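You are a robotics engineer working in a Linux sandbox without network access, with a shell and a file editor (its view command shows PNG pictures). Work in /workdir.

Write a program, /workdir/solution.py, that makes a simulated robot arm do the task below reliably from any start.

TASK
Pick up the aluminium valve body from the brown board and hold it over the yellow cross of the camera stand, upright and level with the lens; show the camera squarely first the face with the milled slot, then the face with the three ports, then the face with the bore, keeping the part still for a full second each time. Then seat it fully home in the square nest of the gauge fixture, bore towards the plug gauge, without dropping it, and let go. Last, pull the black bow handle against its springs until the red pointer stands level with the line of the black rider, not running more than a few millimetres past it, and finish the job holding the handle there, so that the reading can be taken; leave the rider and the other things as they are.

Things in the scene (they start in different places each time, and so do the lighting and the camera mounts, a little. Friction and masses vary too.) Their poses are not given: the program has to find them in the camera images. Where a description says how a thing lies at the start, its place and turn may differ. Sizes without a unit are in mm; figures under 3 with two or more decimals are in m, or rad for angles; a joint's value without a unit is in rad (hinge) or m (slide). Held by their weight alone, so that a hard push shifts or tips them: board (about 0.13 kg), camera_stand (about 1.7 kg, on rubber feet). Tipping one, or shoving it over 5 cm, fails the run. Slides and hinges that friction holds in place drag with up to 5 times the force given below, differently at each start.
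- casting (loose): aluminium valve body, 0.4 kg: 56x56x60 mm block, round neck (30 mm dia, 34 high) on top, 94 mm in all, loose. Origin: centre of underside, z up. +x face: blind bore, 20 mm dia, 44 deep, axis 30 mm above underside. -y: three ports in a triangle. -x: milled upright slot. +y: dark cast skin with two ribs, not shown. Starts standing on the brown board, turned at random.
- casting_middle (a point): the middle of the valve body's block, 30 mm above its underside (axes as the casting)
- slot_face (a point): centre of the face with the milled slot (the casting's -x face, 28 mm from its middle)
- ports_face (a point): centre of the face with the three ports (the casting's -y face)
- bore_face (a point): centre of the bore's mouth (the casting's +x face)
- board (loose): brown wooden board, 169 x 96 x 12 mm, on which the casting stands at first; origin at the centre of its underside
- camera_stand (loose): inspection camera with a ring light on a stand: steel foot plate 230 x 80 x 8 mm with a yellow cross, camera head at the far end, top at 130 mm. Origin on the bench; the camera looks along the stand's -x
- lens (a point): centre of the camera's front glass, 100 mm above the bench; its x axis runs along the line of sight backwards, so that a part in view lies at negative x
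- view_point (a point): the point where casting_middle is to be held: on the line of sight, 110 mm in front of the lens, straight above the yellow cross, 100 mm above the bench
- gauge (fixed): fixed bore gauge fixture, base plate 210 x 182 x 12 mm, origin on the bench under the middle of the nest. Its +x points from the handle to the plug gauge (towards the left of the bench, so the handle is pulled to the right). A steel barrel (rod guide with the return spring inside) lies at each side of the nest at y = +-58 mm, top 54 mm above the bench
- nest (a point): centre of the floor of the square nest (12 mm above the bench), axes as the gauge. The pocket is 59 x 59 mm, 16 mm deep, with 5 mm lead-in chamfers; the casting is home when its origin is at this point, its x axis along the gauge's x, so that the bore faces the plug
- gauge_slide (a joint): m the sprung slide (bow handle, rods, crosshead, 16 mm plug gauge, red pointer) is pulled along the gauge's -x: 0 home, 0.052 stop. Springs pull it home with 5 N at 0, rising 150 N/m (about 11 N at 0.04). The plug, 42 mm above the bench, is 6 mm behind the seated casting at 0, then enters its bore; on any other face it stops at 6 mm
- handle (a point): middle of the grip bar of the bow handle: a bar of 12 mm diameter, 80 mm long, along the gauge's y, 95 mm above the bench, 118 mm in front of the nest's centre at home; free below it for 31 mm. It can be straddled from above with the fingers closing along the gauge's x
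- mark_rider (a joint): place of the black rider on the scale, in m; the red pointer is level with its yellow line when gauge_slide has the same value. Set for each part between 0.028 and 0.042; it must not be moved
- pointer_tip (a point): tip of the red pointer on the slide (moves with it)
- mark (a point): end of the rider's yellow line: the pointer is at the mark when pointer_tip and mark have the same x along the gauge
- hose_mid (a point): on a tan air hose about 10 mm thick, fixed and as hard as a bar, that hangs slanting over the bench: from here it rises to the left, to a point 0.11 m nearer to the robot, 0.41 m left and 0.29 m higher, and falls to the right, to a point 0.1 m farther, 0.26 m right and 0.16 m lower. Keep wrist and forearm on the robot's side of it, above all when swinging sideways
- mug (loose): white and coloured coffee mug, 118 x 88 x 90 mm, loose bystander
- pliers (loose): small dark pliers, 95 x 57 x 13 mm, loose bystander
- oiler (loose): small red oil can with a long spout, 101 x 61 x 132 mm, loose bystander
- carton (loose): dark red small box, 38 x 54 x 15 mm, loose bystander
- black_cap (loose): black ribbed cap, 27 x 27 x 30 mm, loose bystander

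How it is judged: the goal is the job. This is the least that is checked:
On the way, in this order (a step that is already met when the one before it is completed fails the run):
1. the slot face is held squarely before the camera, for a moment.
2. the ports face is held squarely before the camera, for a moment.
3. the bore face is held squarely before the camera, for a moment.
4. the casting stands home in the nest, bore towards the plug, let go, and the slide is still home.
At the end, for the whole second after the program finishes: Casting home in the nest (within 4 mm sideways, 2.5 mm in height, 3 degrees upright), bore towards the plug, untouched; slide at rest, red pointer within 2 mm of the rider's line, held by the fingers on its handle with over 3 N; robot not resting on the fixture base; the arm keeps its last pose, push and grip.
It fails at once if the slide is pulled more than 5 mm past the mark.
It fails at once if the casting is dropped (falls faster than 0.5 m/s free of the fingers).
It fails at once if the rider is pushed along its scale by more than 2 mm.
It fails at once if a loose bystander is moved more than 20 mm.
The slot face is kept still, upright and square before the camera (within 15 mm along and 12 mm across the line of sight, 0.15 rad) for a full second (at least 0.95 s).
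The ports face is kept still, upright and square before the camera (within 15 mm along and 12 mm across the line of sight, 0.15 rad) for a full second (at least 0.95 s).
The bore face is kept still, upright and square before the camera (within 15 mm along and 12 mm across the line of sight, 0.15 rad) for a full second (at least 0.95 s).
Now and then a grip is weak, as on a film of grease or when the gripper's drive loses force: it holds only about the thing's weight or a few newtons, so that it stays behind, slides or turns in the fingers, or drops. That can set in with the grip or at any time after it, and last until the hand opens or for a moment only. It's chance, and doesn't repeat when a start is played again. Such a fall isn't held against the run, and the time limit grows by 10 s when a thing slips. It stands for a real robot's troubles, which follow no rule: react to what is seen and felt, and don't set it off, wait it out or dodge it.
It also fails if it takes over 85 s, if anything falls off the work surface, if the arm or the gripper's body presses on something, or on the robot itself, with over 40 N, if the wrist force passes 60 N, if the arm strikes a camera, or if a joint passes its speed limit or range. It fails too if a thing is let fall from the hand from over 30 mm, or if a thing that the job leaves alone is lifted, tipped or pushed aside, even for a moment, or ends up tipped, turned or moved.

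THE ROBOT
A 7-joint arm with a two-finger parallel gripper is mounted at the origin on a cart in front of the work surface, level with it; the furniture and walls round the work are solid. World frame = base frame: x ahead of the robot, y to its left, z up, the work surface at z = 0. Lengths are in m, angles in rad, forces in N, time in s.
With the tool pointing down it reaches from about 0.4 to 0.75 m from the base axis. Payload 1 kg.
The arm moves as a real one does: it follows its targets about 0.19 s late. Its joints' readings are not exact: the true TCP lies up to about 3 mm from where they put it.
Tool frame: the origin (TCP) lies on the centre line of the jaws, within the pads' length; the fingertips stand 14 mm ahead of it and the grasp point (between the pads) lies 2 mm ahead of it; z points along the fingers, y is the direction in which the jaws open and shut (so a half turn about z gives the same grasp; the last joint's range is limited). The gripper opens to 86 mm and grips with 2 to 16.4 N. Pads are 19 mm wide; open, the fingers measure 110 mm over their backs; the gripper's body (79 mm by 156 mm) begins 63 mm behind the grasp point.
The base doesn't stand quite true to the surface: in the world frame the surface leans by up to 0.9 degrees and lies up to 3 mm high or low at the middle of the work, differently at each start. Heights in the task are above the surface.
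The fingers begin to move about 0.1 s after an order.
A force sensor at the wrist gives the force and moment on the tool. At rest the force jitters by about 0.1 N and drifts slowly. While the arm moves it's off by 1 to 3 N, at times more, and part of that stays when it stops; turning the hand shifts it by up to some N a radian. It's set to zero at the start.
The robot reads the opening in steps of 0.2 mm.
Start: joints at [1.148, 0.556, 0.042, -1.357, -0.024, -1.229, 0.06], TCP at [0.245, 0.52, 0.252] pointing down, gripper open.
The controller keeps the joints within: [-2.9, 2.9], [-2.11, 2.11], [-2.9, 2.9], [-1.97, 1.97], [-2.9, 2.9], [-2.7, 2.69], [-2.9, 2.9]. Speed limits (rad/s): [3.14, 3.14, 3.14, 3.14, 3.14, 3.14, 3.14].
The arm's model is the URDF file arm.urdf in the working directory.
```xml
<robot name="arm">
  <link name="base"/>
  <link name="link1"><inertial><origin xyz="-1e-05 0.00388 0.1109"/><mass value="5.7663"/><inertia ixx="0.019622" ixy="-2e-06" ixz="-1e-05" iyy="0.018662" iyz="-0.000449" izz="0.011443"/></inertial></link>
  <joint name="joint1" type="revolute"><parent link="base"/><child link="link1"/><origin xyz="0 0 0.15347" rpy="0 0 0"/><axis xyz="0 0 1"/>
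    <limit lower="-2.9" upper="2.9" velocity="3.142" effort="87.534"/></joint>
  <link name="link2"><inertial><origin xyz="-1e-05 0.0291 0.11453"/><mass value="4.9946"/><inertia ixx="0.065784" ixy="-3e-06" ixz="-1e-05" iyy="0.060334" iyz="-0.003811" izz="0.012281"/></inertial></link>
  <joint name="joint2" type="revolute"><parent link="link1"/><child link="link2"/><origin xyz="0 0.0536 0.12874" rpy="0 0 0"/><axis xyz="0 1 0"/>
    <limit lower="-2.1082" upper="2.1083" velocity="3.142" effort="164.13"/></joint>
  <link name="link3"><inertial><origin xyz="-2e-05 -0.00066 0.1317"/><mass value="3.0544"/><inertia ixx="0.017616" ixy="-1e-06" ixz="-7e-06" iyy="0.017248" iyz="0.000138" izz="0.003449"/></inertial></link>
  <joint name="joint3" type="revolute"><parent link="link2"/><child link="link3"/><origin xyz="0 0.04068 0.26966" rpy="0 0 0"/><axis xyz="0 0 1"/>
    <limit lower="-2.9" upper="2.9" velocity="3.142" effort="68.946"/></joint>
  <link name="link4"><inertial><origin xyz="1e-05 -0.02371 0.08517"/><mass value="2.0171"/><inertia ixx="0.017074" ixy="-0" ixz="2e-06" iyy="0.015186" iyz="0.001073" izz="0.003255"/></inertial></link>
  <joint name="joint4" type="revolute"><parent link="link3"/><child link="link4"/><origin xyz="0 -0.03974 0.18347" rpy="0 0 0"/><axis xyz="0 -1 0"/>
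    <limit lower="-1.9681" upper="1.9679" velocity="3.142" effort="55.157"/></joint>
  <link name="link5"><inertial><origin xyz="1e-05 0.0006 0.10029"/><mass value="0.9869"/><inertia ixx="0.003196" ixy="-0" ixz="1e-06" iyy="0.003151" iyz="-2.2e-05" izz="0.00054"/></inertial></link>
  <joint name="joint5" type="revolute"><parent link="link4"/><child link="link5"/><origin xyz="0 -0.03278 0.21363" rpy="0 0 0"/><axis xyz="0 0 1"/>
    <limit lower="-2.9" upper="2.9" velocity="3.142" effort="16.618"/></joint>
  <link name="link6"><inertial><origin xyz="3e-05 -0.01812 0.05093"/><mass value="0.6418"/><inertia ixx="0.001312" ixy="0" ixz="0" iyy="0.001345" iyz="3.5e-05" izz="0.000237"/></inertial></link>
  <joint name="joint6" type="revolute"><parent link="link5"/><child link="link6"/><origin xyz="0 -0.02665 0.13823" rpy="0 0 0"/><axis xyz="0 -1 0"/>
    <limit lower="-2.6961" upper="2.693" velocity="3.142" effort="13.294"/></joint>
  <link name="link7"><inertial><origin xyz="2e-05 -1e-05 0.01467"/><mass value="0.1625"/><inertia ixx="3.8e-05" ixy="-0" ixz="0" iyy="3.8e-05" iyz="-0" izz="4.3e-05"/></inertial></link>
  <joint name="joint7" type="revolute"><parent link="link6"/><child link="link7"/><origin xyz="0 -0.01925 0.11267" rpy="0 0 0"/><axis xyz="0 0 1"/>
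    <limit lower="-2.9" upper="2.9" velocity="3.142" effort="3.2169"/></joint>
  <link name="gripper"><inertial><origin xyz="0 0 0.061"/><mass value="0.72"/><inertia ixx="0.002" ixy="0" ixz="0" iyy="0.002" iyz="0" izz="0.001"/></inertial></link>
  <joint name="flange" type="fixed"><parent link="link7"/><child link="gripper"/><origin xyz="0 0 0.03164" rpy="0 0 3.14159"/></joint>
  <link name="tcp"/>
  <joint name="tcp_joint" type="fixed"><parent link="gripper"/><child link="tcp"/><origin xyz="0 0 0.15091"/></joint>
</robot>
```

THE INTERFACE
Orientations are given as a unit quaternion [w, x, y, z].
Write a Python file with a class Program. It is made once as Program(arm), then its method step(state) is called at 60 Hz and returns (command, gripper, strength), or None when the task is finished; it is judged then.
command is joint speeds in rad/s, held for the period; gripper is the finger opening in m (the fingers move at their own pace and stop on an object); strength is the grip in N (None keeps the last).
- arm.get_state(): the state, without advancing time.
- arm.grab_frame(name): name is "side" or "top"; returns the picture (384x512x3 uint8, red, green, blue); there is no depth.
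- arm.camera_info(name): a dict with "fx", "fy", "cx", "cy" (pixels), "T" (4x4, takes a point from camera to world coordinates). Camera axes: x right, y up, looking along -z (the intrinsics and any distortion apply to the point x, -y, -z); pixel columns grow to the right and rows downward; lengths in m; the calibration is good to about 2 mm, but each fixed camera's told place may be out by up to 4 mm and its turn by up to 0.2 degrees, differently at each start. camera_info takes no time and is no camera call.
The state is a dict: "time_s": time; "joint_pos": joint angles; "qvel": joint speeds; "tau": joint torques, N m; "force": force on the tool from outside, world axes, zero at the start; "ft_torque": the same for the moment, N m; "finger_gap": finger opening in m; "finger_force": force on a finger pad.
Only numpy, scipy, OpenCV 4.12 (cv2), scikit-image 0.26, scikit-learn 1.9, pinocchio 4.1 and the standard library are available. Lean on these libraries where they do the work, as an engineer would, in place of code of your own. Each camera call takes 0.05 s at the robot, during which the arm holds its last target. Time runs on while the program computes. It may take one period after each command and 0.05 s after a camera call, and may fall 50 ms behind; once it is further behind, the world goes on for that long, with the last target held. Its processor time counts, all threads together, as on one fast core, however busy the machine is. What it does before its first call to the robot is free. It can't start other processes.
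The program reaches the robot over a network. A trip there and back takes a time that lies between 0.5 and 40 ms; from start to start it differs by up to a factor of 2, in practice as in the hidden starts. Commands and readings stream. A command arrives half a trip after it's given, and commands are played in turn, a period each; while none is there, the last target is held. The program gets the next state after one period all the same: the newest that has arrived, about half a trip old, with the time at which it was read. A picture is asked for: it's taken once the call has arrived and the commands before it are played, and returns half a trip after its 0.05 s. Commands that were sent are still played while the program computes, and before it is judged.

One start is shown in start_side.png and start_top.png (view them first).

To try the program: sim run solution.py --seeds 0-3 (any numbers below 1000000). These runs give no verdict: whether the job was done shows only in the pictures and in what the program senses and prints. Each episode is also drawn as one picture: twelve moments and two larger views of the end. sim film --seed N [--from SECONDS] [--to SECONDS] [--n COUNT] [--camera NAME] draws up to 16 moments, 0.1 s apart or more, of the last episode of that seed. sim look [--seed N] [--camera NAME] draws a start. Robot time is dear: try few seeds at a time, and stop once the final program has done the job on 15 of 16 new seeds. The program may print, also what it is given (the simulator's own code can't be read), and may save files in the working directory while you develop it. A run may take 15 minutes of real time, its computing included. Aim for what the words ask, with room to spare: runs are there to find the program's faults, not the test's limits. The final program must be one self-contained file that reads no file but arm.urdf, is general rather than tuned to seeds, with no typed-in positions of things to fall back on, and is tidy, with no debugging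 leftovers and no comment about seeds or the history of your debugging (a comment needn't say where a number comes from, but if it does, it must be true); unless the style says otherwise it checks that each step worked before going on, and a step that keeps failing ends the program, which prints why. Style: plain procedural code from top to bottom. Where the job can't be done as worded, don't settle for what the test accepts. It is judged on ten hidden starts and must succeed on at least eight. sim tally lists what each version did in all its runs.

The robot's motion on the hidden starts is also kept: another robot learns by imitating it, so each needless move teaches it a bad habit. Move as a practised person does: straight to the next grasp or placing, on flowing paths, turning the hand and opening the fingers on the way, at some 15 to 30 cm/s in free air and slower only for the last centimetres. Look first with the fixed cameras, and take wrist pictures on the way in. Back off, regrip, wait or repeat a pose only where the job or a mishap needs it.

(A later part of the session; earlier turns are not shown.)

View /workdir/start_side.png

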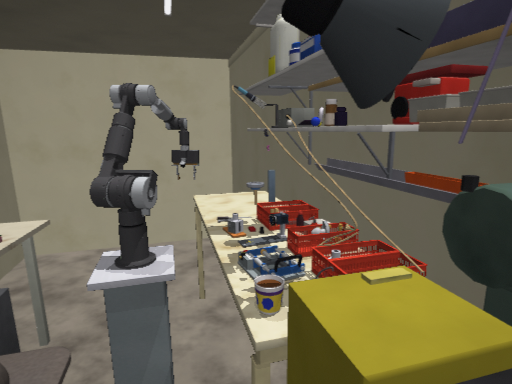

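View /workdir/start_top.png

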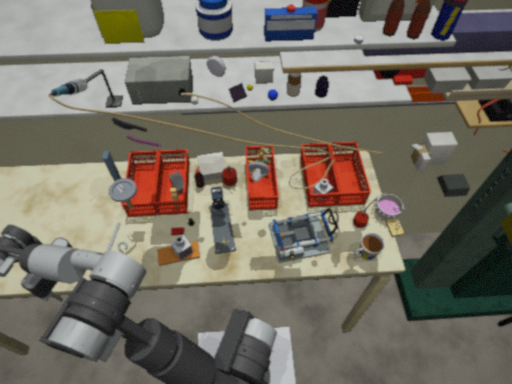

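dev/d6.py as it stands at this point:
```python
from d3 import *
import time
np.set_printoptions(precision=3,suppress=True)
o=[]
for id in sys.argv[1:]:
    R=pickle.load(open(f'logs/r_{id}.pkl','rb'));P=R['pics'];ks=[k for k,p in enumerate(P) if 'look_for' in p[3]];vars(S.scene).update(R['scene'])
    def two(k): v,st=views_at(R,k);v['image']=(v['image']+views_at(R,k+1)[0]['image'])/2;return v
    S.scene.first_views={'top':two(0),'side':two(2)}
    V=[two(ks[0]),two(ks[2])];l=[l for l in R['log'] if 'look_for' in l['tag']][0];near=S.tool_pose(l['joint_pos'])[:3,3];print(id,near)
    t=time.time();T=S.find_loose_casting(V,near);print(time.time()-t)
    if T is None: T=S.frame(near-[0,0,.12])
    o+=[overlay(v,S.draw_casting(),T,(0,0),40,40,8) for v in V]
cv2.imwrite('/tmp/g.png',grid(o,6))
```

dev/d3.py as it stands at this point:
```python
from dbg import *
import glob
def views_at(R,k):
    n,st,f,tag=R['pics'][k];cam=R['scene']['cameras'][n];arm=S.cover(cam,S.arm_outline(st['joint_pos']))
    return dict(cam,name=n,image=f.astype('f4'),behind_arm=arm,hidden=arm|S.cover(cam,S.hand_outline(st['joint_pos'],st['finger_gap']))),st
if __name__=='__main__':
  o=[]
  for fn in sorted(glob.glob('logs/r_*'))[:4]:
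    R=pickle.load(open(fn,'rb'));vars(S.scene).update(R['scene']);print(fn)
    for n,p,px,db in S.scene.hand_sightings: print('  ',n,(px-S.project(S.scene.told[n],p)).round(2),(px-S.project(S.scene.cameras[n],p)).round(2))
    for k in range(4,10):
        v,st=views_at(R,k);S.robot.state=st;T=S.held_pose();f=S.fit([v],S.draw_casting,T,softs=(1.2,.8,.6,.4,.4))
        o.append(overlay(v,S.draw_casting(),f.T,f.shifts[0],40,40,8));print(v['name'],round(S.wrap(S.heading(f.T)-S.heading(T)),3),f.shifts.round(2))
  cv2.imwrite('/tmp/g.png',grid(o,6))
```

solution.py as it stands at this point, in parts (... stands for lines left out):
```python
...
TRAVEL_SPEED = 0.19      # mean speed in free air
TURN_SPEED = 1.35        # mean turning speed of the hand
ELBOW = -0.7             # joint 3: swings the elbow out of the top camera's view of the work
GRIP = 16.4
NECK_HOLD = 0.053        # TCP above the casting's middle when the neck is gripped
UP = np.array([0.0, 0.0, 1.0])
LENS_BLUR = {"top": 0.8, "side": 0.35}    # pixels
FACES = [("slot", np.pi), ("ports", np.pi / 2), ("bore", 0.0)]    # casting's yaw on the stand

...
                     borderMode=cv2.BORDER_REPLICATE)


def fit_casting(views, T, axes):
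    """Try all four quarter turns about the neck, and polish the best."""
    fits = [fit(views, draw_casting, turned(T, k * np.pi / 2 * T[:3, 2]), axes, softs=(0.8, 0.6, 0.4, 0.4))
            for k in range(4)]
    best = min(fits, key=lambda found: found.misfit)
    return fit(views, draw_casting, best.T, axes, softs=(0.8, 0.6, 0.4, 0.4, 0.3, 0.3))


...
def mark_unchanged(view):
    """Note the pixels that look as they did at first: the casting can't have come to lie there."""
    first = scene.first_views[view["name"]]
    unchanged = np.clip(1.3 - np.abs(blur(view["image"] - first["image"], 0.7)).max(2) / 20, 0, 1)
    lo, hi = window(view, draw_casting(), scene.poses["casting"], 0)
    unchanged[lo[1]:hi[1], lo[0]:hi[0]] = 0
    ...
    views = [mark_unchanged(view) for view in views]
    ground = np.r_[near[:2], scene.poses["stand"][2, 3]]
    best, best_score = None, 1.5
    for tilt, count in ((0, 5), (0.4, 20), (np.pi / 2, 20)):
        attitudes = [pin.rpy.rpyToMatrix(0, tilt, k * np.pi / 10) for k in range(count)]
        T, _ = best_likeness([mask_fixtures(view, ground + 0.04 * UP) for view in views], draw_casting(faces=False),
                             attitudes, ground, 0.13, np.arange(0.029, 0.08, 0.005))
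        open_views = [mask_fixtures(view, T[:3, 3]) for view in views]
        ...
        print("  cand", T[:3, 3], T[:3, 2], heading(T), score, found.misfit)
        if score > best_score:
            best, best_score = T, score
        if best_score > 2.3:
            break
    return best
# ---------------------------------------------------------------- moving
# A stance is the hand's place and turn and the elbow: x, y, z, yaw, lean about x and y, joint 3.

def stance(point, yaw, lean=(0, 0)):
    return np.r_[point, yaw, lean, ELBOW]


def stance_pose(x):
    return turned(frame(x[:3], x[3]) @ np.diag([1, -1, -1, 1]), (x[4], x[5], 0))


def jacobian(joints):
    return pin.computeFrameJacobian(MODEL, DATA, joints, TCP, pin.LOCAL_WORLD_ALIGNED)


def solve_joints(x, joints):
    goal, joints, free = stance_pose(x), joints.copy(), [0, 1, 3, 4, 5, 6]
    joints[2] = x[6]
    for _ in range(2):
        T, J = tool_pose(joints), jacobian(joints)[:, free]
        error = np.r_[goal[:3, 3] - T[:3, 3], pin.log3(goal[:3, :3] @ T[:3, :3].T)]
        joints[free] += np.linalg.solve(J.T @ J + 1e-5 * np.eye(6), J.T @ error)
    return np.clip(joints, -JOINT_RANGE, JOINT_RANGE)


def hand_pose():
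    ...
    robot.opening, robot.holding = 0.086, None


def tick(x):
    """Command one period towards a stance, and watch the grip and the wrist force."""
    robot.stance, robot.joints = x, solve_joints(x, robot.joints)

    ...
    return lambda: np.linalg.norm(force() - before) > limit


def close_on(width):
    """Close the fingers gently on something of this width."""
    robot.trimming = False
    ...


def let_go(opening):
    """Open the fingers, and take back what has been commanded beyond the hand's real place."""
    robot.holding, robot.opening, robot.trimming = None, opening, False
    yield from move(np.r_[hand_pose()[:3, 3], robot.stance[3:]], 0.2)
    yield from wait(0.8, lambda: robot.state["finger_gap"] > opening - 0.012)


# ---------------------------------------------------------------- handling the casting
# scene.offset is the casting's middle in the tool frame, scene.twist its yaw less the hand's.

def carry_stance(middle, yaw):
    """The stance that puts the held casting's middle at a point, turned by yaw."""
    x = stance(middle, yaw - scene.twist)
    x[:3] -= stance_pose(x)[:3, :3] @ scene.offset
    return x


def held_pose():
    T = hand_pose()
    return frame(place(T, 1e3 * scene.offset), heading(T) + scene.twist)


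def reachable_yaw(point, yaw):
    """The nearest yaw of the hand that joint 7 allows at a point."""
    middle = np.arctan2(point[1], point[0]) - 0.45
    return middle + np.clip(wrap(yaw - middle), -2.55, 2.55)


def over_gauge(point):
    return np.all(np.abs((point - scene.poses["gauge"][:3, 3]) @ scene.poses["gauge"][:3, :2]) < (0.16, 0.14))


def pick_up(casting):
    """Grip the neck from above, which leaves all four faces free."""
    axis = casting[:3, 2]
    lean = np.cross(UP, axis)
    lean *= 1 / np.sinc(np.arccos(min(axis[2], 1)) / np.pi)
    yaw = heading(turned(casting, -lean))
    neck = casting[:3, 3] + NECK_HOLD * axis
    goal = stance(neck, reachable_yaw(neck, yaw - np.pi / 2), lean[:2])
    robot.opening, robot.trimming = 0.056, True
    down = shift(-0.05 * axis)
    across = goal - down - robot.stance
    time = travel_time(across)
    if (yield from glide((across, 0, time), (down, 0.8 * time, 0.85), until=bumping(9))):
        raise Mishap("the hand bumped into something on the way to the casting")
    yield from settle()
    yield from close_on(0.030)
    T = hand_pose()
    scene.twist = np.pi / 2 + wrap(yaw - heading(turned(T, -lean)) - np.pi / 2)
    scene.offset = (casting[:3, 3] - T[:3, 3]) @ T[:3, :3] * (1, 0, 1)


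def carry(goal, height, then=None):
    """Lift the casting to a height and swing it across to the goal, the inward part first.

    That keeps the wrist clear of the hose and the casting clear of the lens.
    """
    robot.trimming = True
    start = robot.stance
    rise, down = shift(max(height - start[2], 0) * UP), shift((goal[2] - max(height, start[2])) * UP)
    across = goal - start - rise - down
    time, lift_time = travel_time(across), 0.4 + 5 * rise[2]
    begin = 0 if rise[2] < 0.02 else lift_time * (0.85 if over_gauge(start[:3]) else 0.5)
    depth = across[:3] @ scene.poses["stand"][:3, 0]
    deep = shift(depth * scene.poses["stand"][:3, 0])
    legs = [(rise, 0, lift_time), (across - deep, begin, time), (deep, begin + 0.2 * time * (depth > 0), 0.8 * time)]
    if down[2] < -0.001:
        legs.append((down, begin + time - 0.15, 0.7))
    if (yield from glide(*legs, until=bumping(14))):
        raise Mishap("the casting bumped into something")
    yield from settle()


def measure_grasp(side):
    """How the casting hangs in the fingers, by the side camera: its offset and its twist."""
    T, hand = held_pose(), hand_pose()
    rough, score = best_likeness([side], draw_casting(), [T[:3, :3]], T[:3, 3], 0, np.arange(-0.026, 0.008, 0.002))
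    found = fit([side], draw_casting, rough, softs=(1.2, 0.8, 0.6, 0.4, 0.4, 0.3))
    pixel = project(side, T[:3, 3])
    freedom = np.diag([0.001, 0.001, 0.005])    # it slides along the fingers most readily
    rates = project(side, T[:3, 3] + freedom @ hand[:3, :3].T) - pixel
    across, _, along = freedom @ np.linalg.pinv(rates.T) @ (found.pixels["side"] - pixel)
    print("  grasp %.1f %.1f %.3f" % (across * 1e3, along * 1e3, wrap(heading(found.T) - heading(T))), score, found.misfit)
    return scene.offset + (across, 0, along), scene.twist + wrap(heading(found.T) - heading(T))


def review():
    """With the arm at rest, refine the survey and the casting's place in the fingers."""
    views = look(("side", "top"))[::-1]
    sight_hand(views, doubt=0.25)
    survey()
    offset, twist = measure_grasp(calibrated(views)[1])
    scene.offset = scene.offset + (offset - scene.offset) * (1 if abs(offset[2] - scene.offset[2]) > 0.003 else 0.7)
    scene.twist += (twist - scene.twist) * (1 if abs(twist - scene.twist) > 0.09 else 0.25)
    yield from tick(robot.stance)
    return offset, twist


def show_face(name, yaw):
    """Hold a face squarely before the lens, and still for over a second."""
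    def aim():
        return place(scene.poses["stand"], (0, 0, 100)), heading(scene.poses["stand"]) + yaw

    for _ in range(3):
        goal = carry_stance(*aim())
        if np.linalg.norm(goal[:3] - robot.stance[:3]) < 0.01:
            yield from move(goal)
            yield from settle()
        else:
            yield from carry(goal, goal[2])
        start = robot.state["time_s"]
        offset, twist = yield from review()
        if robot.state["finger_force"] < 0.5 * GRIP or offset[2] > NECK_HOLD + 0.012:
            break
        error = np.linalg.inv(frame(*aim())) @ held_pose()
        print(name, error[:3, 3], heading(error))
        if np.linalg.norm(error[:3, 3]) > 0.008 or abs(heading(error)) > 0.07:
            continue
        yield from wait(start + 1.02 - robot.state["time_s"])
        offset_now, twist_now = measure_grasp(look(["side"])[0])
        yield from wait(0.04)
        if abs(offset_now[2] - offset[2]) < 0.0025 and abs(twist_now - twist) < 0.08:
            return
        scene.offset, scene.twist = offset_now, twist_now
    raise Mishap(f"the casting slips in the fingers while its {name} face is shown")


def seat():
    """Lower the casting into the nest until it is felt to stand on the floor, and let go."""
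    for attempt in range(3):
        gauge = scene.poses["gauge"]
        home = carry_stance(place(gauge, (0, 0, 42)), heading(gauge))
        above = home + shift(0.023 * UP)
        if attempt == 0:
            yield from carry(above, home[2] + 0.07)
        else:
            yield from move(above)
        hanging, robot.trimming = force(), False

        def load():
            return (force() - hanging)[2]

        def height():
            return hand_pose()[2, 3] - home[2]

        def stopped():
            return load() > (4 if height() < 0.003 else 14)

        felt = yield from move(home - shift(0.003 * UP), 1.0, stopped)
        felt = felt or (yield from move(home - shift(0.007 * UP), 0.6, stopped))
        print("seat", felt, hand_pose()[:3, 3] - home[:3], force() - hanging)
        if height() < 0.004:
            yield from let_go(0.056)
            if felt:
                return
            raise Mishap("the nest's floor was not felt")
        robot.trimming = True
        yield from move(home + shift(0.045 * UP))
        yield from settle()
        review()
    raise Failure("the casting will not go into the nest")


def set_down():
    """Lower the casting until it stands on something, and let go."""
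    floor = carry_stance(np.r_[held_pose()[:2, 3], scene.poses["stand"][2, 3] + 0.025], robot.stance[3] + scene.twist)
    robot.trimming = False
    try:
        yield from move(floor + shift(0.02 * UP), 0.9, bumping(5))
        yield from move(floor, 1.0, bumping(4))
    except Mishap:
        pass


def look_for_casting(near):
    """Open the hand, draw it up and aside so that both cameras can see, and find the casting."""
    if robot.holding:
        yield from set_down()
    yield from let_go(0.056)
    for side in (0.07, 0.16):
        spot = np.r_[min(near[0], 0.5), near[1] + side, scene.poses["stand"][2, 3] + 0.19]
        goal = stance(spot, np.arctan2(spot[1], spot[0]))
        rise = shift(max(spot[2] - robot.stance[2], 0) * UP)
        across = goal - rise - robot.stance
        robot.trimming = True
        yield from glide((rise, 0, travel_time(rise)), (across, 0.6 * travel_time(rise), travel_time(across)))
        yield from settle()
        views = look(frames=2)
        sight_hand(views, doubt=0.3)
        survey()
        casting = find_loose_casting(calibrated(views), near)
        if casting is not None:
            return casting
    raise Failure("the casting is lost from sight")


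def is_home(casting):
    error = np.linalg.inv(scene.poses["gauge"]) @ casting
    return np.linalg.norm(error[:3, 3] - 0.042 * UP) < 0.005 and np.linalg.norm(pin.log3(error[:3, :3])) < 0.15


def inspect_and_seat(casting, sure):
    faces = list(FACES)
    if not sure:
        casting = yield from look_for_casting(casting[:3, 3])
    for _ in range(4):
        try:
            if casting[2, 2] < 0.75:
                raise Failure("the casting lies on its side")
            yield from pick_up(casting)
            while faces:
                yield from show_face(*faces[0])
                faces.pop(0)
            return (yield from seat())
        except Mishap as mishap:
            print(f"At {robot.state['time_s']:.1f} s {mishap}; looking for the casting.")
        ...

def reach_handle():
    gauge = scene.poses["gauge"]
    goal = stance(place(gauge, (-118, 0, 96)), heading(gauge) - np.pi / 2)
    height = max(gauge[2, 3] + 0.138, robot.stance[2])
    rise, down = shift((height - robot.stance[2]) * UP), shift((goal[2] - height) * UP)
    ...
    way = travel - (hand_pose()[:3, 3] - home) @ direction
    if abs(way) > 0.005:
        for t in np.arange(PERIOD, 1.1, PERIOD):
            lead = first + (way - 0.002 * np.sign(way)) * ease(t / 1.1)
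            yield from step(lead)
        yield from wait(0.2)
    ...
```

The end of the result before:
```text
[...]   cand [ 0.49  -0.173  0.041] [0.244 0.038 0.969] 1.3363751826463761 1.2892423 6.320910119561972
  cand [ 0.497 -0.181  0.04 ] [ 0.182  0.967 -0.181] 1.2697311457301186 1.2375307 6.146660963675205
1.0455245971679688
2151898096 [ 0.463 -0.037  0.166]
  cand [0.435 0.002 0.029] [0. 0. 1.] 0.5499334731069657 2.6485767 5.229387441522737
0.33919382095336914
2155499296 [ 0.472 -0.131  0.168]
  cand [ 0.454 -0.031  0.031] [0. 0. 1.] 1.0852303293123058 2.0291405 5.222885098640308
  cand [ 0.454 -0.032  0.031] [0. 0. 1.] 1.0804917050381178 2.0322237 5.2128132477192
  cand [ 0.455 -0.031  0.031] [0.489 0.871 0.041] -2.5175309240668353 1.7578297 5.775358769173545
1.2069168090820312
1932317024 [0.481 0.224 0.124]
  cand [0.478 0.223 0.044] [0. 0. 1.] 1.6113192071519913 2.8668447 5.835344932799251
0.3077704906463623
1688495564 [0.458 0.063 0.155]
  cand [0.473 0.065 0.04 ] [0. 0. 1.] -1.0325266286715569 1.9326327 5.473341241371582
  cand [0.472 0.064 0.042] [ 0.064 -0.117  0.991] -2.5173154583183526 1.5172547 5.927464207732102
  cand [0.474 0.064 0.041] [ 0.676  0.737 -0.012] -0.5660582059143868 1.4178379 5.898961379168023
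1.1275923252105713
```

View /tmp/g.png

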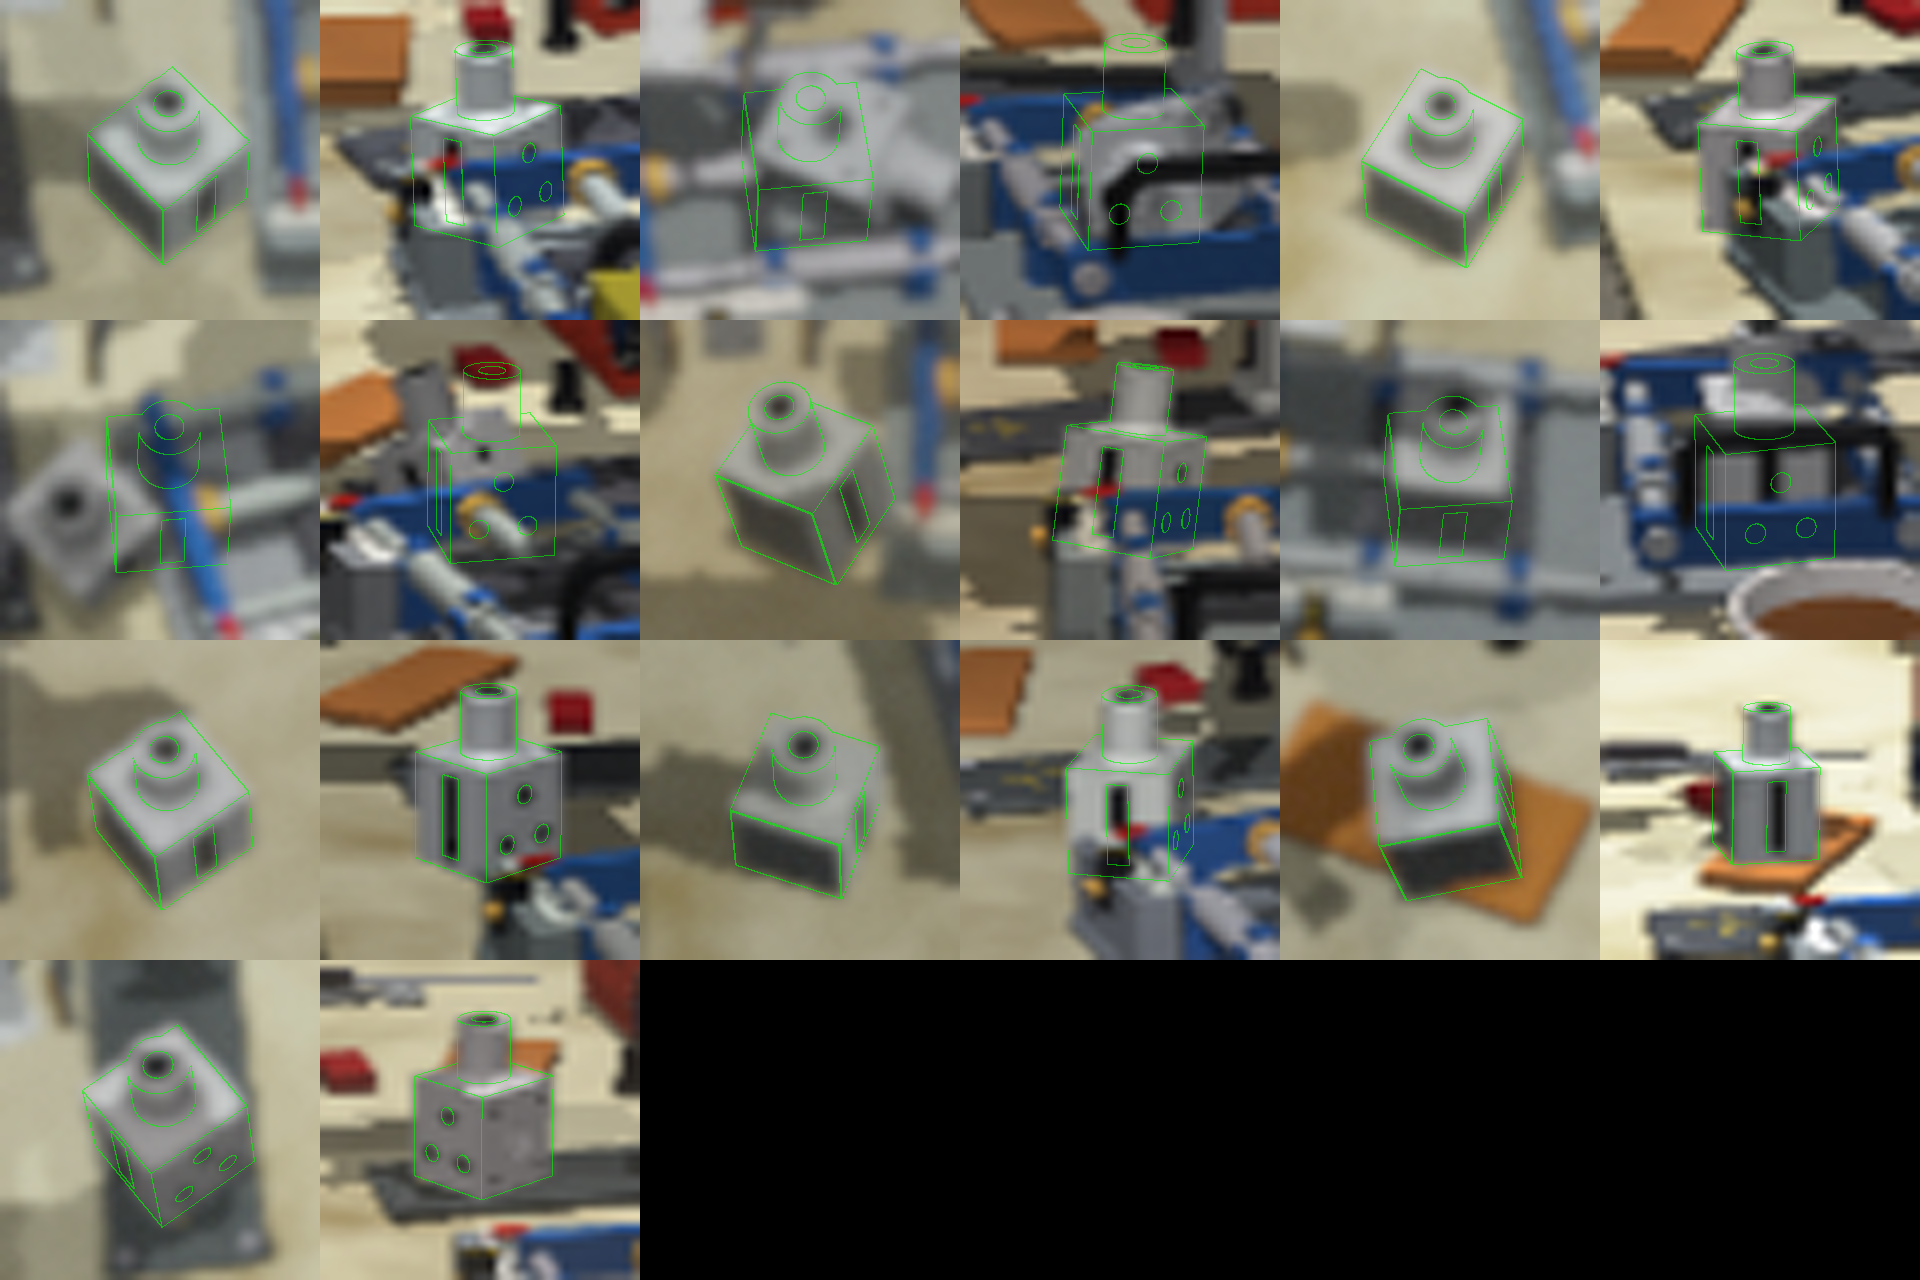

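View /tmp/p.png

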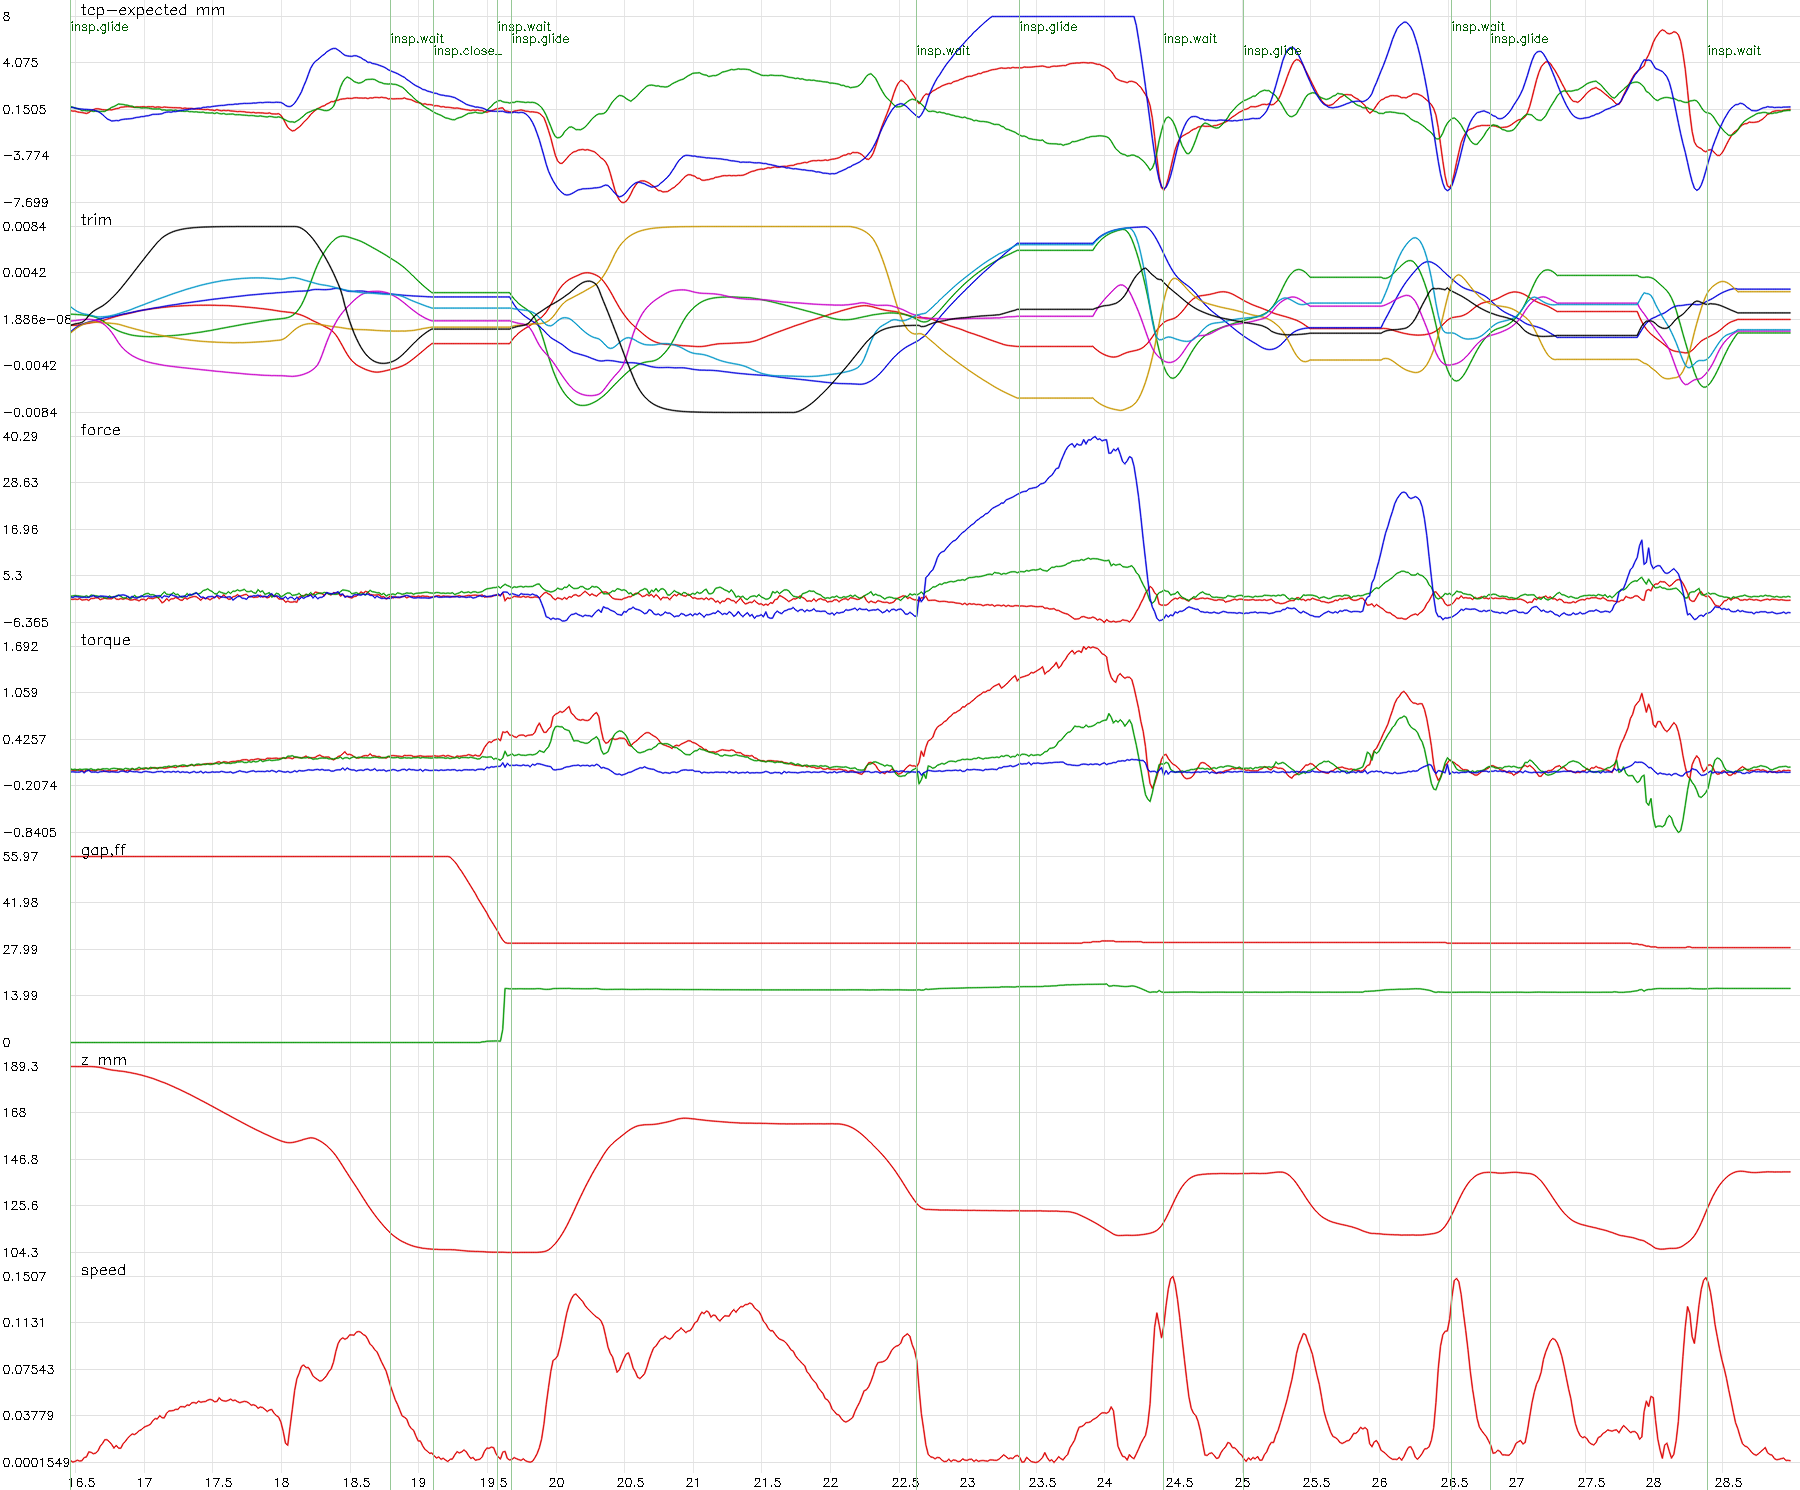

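```bash
cd /workdir && python3 - <<'E'
s=open('solution.py').read()
s=s.replace('np.clip(1.3 - np.abs(blur(view["image"] - first["image"], 0.7)).max(2) / 20, 0, 1)','np.clip(1.5 - np.abs(view["image"] - first["image"]).max(2) / 8, 0, 1)')
s=s.replace('''    for tilt, count in ((0, 5), (0.4, 20), (np.pi / 2, 20)):
        attitudes = [pin.rpy.rpyToMatrix(0, tilt, k * np.pi / 10) for k in range(count)]
''','''    standing = [pin.exp3(k * np.pi / 10 * UP) for k in range(5)]
    leaning = [pin.exp3(0.35 * np.array([np.cos(a), np.sin(a), 0])) @ pin.exp3(k * np.pi / 6 * UP)
               for a in np.arange(8) * np.pi / 4 for k in range(3)]
    lying = [pin.rpy.rpyToMatrix(0, np.pi / 2, k * np.pi / 10) for k in range(20)]
    for attitudes in (standing, leaning, lying):
''').replace("best_score > 2.3","best_score > 2.1").replace("None, 1.5","None, 1.4")
s=s.replace('''def fit_casting(views, T, axes):
    """Try all four quarter turns about the neck, and polish the best."""''','''def fit_casting(views, T, axes, trust=0.0):
    """Try all four quarter turns about the neck, and polish the best. Trust favours the given one."""''').replace('''    best = min(fits, key=lambda found: found.misfit)
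''','''    fits[0].misfit -= trust
    best = min(fits, key=lambda found: found.misfit)
    scene.dbg=[f.misfit for f in fits]
''')
s=s.replace('''def stance(point, yaw, lean=(0, 0)):
    return np.r_[point, yaw, lean, ELBOW]


def stance_pose(x):
    return turned(frame(x[:3], x[3]) @ np.diag([1, -1, -1, 1]), (x[4], x[5], 0))
''','''def stance_pose(x):
    return turned(frame(x[:3], x[3]) @ POINT_DOWN, (x[4], x[5], 0))


def stance_for(T):
    """The stance for a tool pose, with the nearest yaw that joint 7 allows."""
    axis = -T[:3, 2]
    lean = np.cross(UP, axis) / np.sinc(np.arccos(min(axis[2], 1)) / np.pi)
    middle = np.arctan2(T[1, 3], T[0, 3]) - 0.45
    yaw = middle + np.clip(wrap(heading(turned(T, -lean)) - middle), -2.7, 2.7)
    return np.r_[T[:3, 3], yaw, lean[:2], ELBOW]


def stance_over(thing, point):
    """The stance that brings the TCP down to a point of a thing (in mm), the jaws along its x axis."""
    return stance_for(thing @ frame(1e-3 * np.array(point), -np.pi / 2) @ POINT_DOWN)
''')
s=s.replace("NECK_HOLD = 0.053        # TCP above","NECK_HOLD = 53           # mm, TCP above").replace("LENS_BLUR =","POINT_DOWN = np.diag([1.0, -1.0, -1.0, 1.0])\nLENS_BLUR =",1)
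s=s.replace('''def tick(x):
    """Command one period towards a stance, and watch the grip and the wrist force."""''','''def tick(x):
    """Command one period towards a stance, and watch the grip."""''')
s=s.replace('''def close_on(''','''def recoil():
    """Take back at once what has been commanded beyond the hand's real place."""
    robot.trimming = False
    yield from move(np.r_[hand_pose()[:3, 3], robot.stance[3:]], 0.1)


def close_on(''')
s=s.replace('''    """Open the fingers, and take back what has been commanded beyond the hand's real place."""
    robot.holding, robot.opening, robot.trimming = None, opening, False
    yield from move(np.r_[hand_pose()[:3, 3], robot.stance[3:]], 0.2)
''','''    robot.holding, robot.opening = None, opening
    yield from recoil(0.2)
''').replace("def recoil():","def recoil(duration=0.1):").replace("robot.stance[3:]], 0.1)","robot.stance[3:]], duration)").replace("Take back at once what","Take back what")
a=s.index('# ---------------------------------------------------------------- handling');b=s.index('def is_home')
s=s[:a]+'''# ---------------------------------------------------------------- handling the casting
# scene.grasp is the casting's pose in the tool frame.

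def carry_stance(casting):
    """The stance that brings the held casting to a pose."""
    return stance_for(casting @ np.linalg.inv(scene.grasp))


def held_pose():
    return hand_pose() @ scene.grasp


def over_gauge(point):
    gauge = scene.poses["gauge"]
    return np.all(np.abs((point - gauge[:3, 3]) @ gauge[:3, :2]) < (0.17, 0.14))


def pick_up(casting):
    """Grip the neck from above, which leaves all four faces free."""
    goal = stance_over(casting, (0, 0, NECK_HOLD))
    robot.opening, robot.trimming = 0.056, True
    down = shift(-0.05 * casting[:3, 2])
    across = goal - down - robot.stance
    time = travel_time(across)
    if (yield from glide((across, 0, time), (down, 0.8 * time, 0.9), until=bumping(8))):
        yield from recoil()
        raise Mishap("the hand bumped into something on the way to the casting")
    yield from settle()
    yield from close_on(0.030)
    scene.grasp = np.linalg.inv(hand_pose()) @ casting
    scene.grasp[1, 3] = 0    # the jaws centre it


def carry_legs(goal, height):
    """A path that lifts the casting to a height and swings it across to over the goal.

    It comes in towards the robot early and goes out late, which keeps the wrist clear of the hose
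    and the casting clear of the lens. Returns the legs and the time when it arrives.
    """
    rise = shift((height - robot.stance[2]) * UP)
    across = goal - robot.stance
    across[2] = 0
    time, lift_time = travel_time(across), 0.4 + 5 * abs(rise[2])
    begin = 0 if rise[2] < 0.02 else lift_time * (0.85 if over_gauge(robot.stance[:3]) else 0.5)
    outward = scene.poses["stand"][:3, 0]
    depth = across[:3] @ outward
    radial = shift(depth * outward)
    legs = [(rise, 0, lift_time), (across - radial, begin, time), (radial, begin + 0.2 * time * (depth > 0), 0.8 * time)]
    return legs, begin + time


def carry(goal):
    robot.trimming = True
    if (yield from glide(*carry_legs(goal, goal[2])[0], until=bumping(14))):
        yield from recoil()
        raise Mishap("the casting bumped into something")
    yield from settle()


def measure_grasp(side):
    """The casting's pose in the tool frame, by the side camera."""
    T, hand = held_pose(), hand_pose()
    rough, _ = best_likeness([side], draw_casting(), [T[:3, :3]], T[:3, 3], 0, np.arange(-0.026, 0.008, 0.002))
    sight = (T[:3, 3] - side["T"][:3, 3]) * (1, 1, 0)
    sight /= np.linalg.norm(sight)
    axes = [UP, hand[:3, 1]] if abs(sight @ hand[:3, 1]) > 0.7 else [UP]    # it can swing only about the jaws' axis
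    found = fit_casting([side], rough, axes, trust=0.1)
    pixel = project(side, T[:3, 3])
    freedom = np.diag([0.001, 0.001, 0.005])    # it slides along the fingers most readily
    rates = project(side, T[:3, 3] + freedom @ hand[:3, :3].T) - pixel
    moved = freedom @ np.linalg.pinv(rates.T) @ (found.pixels["side"] - pixel)
    grasp = np.linalg.inv(hand) @ found.T
    grasp[:3, 3] = scene.grasp[:3, 3] + moved * (1, 0, 1)
    print("  grasp", 1e3 * difference(grasp, scene.grasp)[0], difference(grasp, scene.grasp)[1], np.round(scene.dbg,2))
    return grasp


def difference(T, other):
    """The shift and the rotation vector that take the other pose to T."""
    return T[:3, 3] - other[:3, 3], pin.log3(T[:3, :3] @ other[:3, :3].T)


def review(fresh=False):
    """With the arm at rest, refine the survey and the grasp. Returns the grasp as measured.

    Small differences are mostly noise and count only in part, unless a fresh measure is asked for.
    """
    views = look(("side", "top"))
    sight_hand(views, doubt=0.25)
    survey()
    grasp = measure_grasp(calibrated(views)[0])
    moved, turn = difference(grasp, scene.grasp)
    if not fresh and abs(moved[2]) < 0.003 and np.linalg.norm(turn) < 0.09:
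        moved, turn = 0.7 * moved, (0, 0, 0.25 * turn[2])
    scene.grasp = turned(scene.grasp, turn)
    scene.grasp[:3, 3] += moved
    yield from tick(robot.stance)
    return grasp


def show_face(name, yaw):
    """Hold a face squarely before the lens, and still for over a second."""
    view_pose = frame(0.1 * UP, yaw)
    for _ in range(3):
        yield from carry(carry_stance(scene.poses["stand"] @ view_pose))
        start = robot.state["time_s"]
        grasp = yield from review()
        if robot.state["finger_force"] < 0.5 * GRIP or grasp[2, 3] > 1e-3 * NECK_HOLD + 0.012:
            break
        off, askew = difference(held_pose(), scene.poses["stand"] @ view_pose)
        print(name, off, askew)
        if np.linalg.norm(off) > 0.008 or np.linalg.norm(askew) > 0.08:
            continue
        yield from wait(start + 1.02 - robot.state["time_s"])
        grasp_now = measure_grasp(look(["side"])[0])
        yield from tick(robot.stance)
        moved, turn = difference(grasp_now, grasp)
        if abs(moved[2]) < 0.0028 and np.linalg.norm(turn) < 0.1:
            return
        scene.grasp = grasp_now
    raise Mishap(f"the casting slips in the fingers while its {name} face is shown")


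def nest_stance(height=0.0):
    return carry_stance(scene.poses["gauge"] @ frame((0.042 + height) * UP))


def lower_into_nest():
    """Carry the casting over the nest and lower it. Returns whether it is felt to stand on the floor."""
    home, bumped = nest_stance(), bumping(14)
    legs, arrival = carry_legs(home, home[2] + CLEARANCE)
    robot.trimming = True
    if (yield from glide(*legs, (shift((0.023 - CLEARANCE) * UP), arrival - 0.15, 0.75), until=bumped)):
        return False
    yield from wait(0.1)
    hanging, robot.trimming = force()[2], False

    def height():
        return hand_pose()[2, 3] - home[2]

    def stopped():
        return bumped() or (height() < 0.004 and force()[2] - hanging > 4)

    for twists in range(2):
        felt = yield from move(home - shift(0.003 * UP), 1.1 - 0.5 * twists, stopped)
        felt = felt or (yield from move(home - shift(0.007 * UP), 0.6, stopped))
        print("seat", felt, hand_pose()[:3, 3] - home[:3], force(), hanging)
        if height() < 0.005 and not felt:
            raise Mishap("the nest's floor was not felt")
        if height() < 0.005 or twists:
            return height() < 0.005
        # It is caught on the chamfers: turn it to and fro under a light push until it drops in.
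        caught = height()
        yield from move(np.r_[hand_pose()[:3, 3] - 0.003 * UP, robot.stance[3:]], 0.1)
        for angle, duration in ((0.1, 0.6), (-0.1, 1.0)):
            goal = np.r_[robot.stance[:3], home[3] + angle, home[4:]]
            if (yield from move(goal, duration, lambda: height() < caught - 0.0015)):
                home[3] = heading(turned(hand_pose(), (-home[4], -home[5], 0)))
                break
        else:
            return False


def seat(regripped):
    for attempt in range(3):
        if attempt or regripped:
            yield from carry(nest_stance(CLEARANCE))
            yield from review(fresh=True)
        if (yield from lower_into_nest()):
            return (yield from let_go(0.056))
        yield from recoil()
    raise Failure("the casting will not go into the nest")


def set_down():
    """Lower the casting until it stands on something."""
    robot.trimming = False
    drop = held_pose()[2, 3] - 0.030 - scene.poses["stand"][2, 3] + 0.004
    try:
        yield from move(robot.stance - shift(drop * UP), 0.5 + 20 * drop, bumping(4))
    except Mishap:
        pass


def look_for_casting(near):
    """Open the hand, draw it up and aside so that both cameras can see, and find the casting."""
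    if robot.holding:
        yield from set_down()
    yield from let_go(0.056)
    for aside in (0.07, 0.16):
        spot = np.r_[min(near[0], 0.5), near[1] + aside, scene.poses["stand"][2, 3] + 0.19]
        goal = stance_for(frame(spot, np.arctan2(spot[1], spot[0])) @ POINT_DOWN)
        rise = shift((spot[2] - robot.stance[2]) * UP)
        across = goal - rise - robot.stance
        robot.trimming = True
        yield from glide((rise, 0, travel_time(rise)), (across, 0.6 * travel_time(rise), travel_time(across)))
        yield from settle()
        views = look(frames=2)
        sight_hand(views, doubt=0.25)
        survey()
        casting = find_loose_casting(calibrated(views), near)
        yield from tick(robot.stance)
        if casting is not None:
            return casting
    raise Failure("the casting is lost from sight")


'''+s[b:]
s=s.replace("GRIP = 16.4\n","GRIP = 16.4\nCLEARANCE = 0.07         # height over the nest's floor at which the casting passes over the gauge\n")
s=s.replace('''            yield from pick_up(casting)
            while faces:''','''            yield from pick_up(casting)
            regripped = not faces
            while faces:''').replace("(yield from seat())","(yield from seat(regripped))")
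s=s.replace('goal = stance(place(gauge, (-118, 0, 96)), heading(gauge) - np.pi / 2)','goal = stance_over(gauge, (-118, 0, 96))').replace("(way - 0.002 * np.sign(way))","(way - 0.003 * np.sign(way))")
open('solution.py','w').write(s)
E
export OMP_NUM_THREADS=1 OPENBLAS_NUM_THREADS=1; python3 dev/d6.py 2092894862 2092897615 2092919691 2092933074 2137264836 2146109017 2151898096 2155499296 1932317024 1688495564
cat > dev/d7.py <<'E'
from d3 import *
import io,contextlib
np.set_printoptions(precision=3,suppress=True,linewidth=200)
out={}
for fn in sorted(glob.glob('logs/r_*')):
    R=pickle.load(open(fn,'rb'));vars(S.scene).update(R['scene']);P=R['pics'];sc=R['scene']
    if 'twist' not in sc or any('look_for' in p[3] for p in P[:12]): continue
    for k in range(4,len(P)):
        if P[k][0]=='side' and 'show' in P[k][3] and not any('look_for' in p[3] for p in P[:k]):
            v,st=views_at(R,k);S.robot.state=st;h=S.hand_pose();g=S.POINT_DOWN@S.frame((0,0,-.053),np.pi/2);S.scene.grasp=g
            with contextlib.redirect_stdout(io.StringIO()): G=S.measure_grasp(v)
            m,t=S.difference(G,g);d=S.scene.dbg;out.setdefault(round(S.heading(h)/1.57),[]).append(np.r_[m*1e3,t,min(d[1:])-d[0]])
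for k,v in out.items(): v=np.array(v);print(k,len(v),'\nmean',v.mean(0),'\nstd',v.std(0),'\nmin',v.min(0),'\nmax',v.max(0))
E
python3 dev/d7.py
```

```text
2092894862 [ 0.5   -0.092  0.166]
  cand [ 0.489 -0.084  0.029] [0. 0. 1.] 0.633065451834537 2.2651153 5.530829447594938
0.3473360538482666
2092897615 [ 0.521 -0.149  0.165]
  cand [ 0.532 -0.153  0.026] [ 0.112 -0.255  0.96 ] 1.1525727511190815 1.2940886 6.116363282988275
  cand [ 0.535 -0.158  0.041] [-0.337 -0.137  0.932] 1.1526762510640374 1.1936083 6.093226771469844
  cand [ 0.52  -0.171  0.047] [ 0.999 -0.051  0.009] -1.6892071466980283 1.2933457 6.208997755229621
1.182084083557129
2092919691 [ 0.457 -0.056  0.16 ]
  cand [ 0.416 -0.038  0.027] [0. 0. 1.] 0.9779420978297549 2.2844384 5.532297904104452
0.34467554092407227
2092933074 [ 0.488 -0.073  0.17 ]
  cand [ 0.411 -0.105  0.024] [ 0.108 -0.084  0.991] 1.7114507905869234 1.119797 6.340378531490455
  cand [ 0.476 -0.036  0.041] [-0.27   0.243  0.932] 0.6114156037545624 2.0455441 5.929586291969343
  cand [ 0.408 -0.109  0.026] [ 0.038 -0.993 -0.109] -3.0948335965010494 1.0811186 6.323778770396791
1.1515660285949707
2137264836 [ 0.459 -0.128  0.16 ]
  cand [ 0.46  -0.086  0.034] [0.136 0.117 0.984] 0.9717757782635793 1.9583008 5.528536179777566
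  cand [ 0.458 -0.089  0.035] [0.171 0.156 0.973] 0.8840429290748225 2.0603104 5.347308855285295
  cand [ 0.459 -0.09   0.036] [ 0.619  0.735 -0.278] 0.7096482111290291 1.522252 5.914915686139784
1.1409945487976074
2146109017 [ 0.501 -0.171  0.142]
  cand [ 0.499 -0.18   0.042] [0.003 0.178 0.984] 1.3284473894313455 1.5767395 6.014566669163713
  cand [ 0.49  -0.179  0.043] [0.253 0.18  0.951] -1.8974036421795335 1.2026806 6.2369444470631805
  cand [ 0.497 -0.181  0.04 ] [ 0.186  0.966 -0.181] 1.3607388258602438 1.338723 6.128848853691551
1.1454863548278809
2151898096 [ 0.463 -0.037  0.166]
  cand [0.435 0.002 0.029] [0. 0. 1.] 0.5499334731069657 2.7009463 5.229387441522737
0.36522626876831055
2155499296 [ 0.472 -0.131  0.168]
  cand [ 0.454 -0.031  0.031] [0. 0. 1.] 1.0852303293123053 2.1207383 5.222885098640308
0.34191060066223145
1932317024 [0.481 0.224 0.124]
  cand [0.478 0.223 0.044] [0. 0. 1.] 1.6113192071519913 2.8668447 5.835344932799251
0.33561205863952637
1688495564 [0.458 0.063 0.155]
  cand [0.473 0.065 0.04 ] [0. 0. 1.] -1.0325266286715569 2.087828 5.473341241371582
  cand [0.473 0.065 0.04 ] [0. 0. 1.] -1.0241103908408653 2.0863838 5.469030478926868
  cand [0.474 0.064 0.041] [ 0.676  0.737 -0.012] -0.5660582059143868 1.6008801 5.898961379168023
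1.3683297634124756
1 40 
mean [ 0.129  0.    -0.003 -0.     0.     0.017  0.4  ] 
std [0.209 0.    2.126 0.    0.    0.029 0.077] 
min [-0.273  0.    -3.585 -0.    -0.    -0.038  0.262] 
max [0.658 0.    4.331 0.    0.    0.105 0.532]
0 40 
mean [-0.118  0.     0.854  0.     0.013  0.017  0.434] 
std [2.124 0.    2.648 0.    0.015 0.026 0.085] 
min [-4.326  0.    -4.701 -0.001 -0.02  -0.044  0.213] 
max [4.925 0.    5.537 0.001 0.043 0.06  0.563]
-1 40 
mean [ 0.049  0.     1.043  0.    -0.     0.005  0.282] 
std [0.196 0.    3.112 0.    0.    0.022 0.043] 
min [-0.532  0.    -5.138 -0.    -0.    -0.054  0.196] 
max [0.531 0.    6.787 0.    0.    0.04  0.368]
-2 1 
mean [ 1.048  0.     4.419 -0.001 -0.009 -0.009  0.25 ] 
std [0. 0. 0. 0. 0. 0. 0.] 
min [ 1.048  0.     4.419 -0.001 -0.009 -0.009  0.25 ] 
max [ 1.048  0.     4.419 -0.001 -0.009 -0.009  0.25 ]
```

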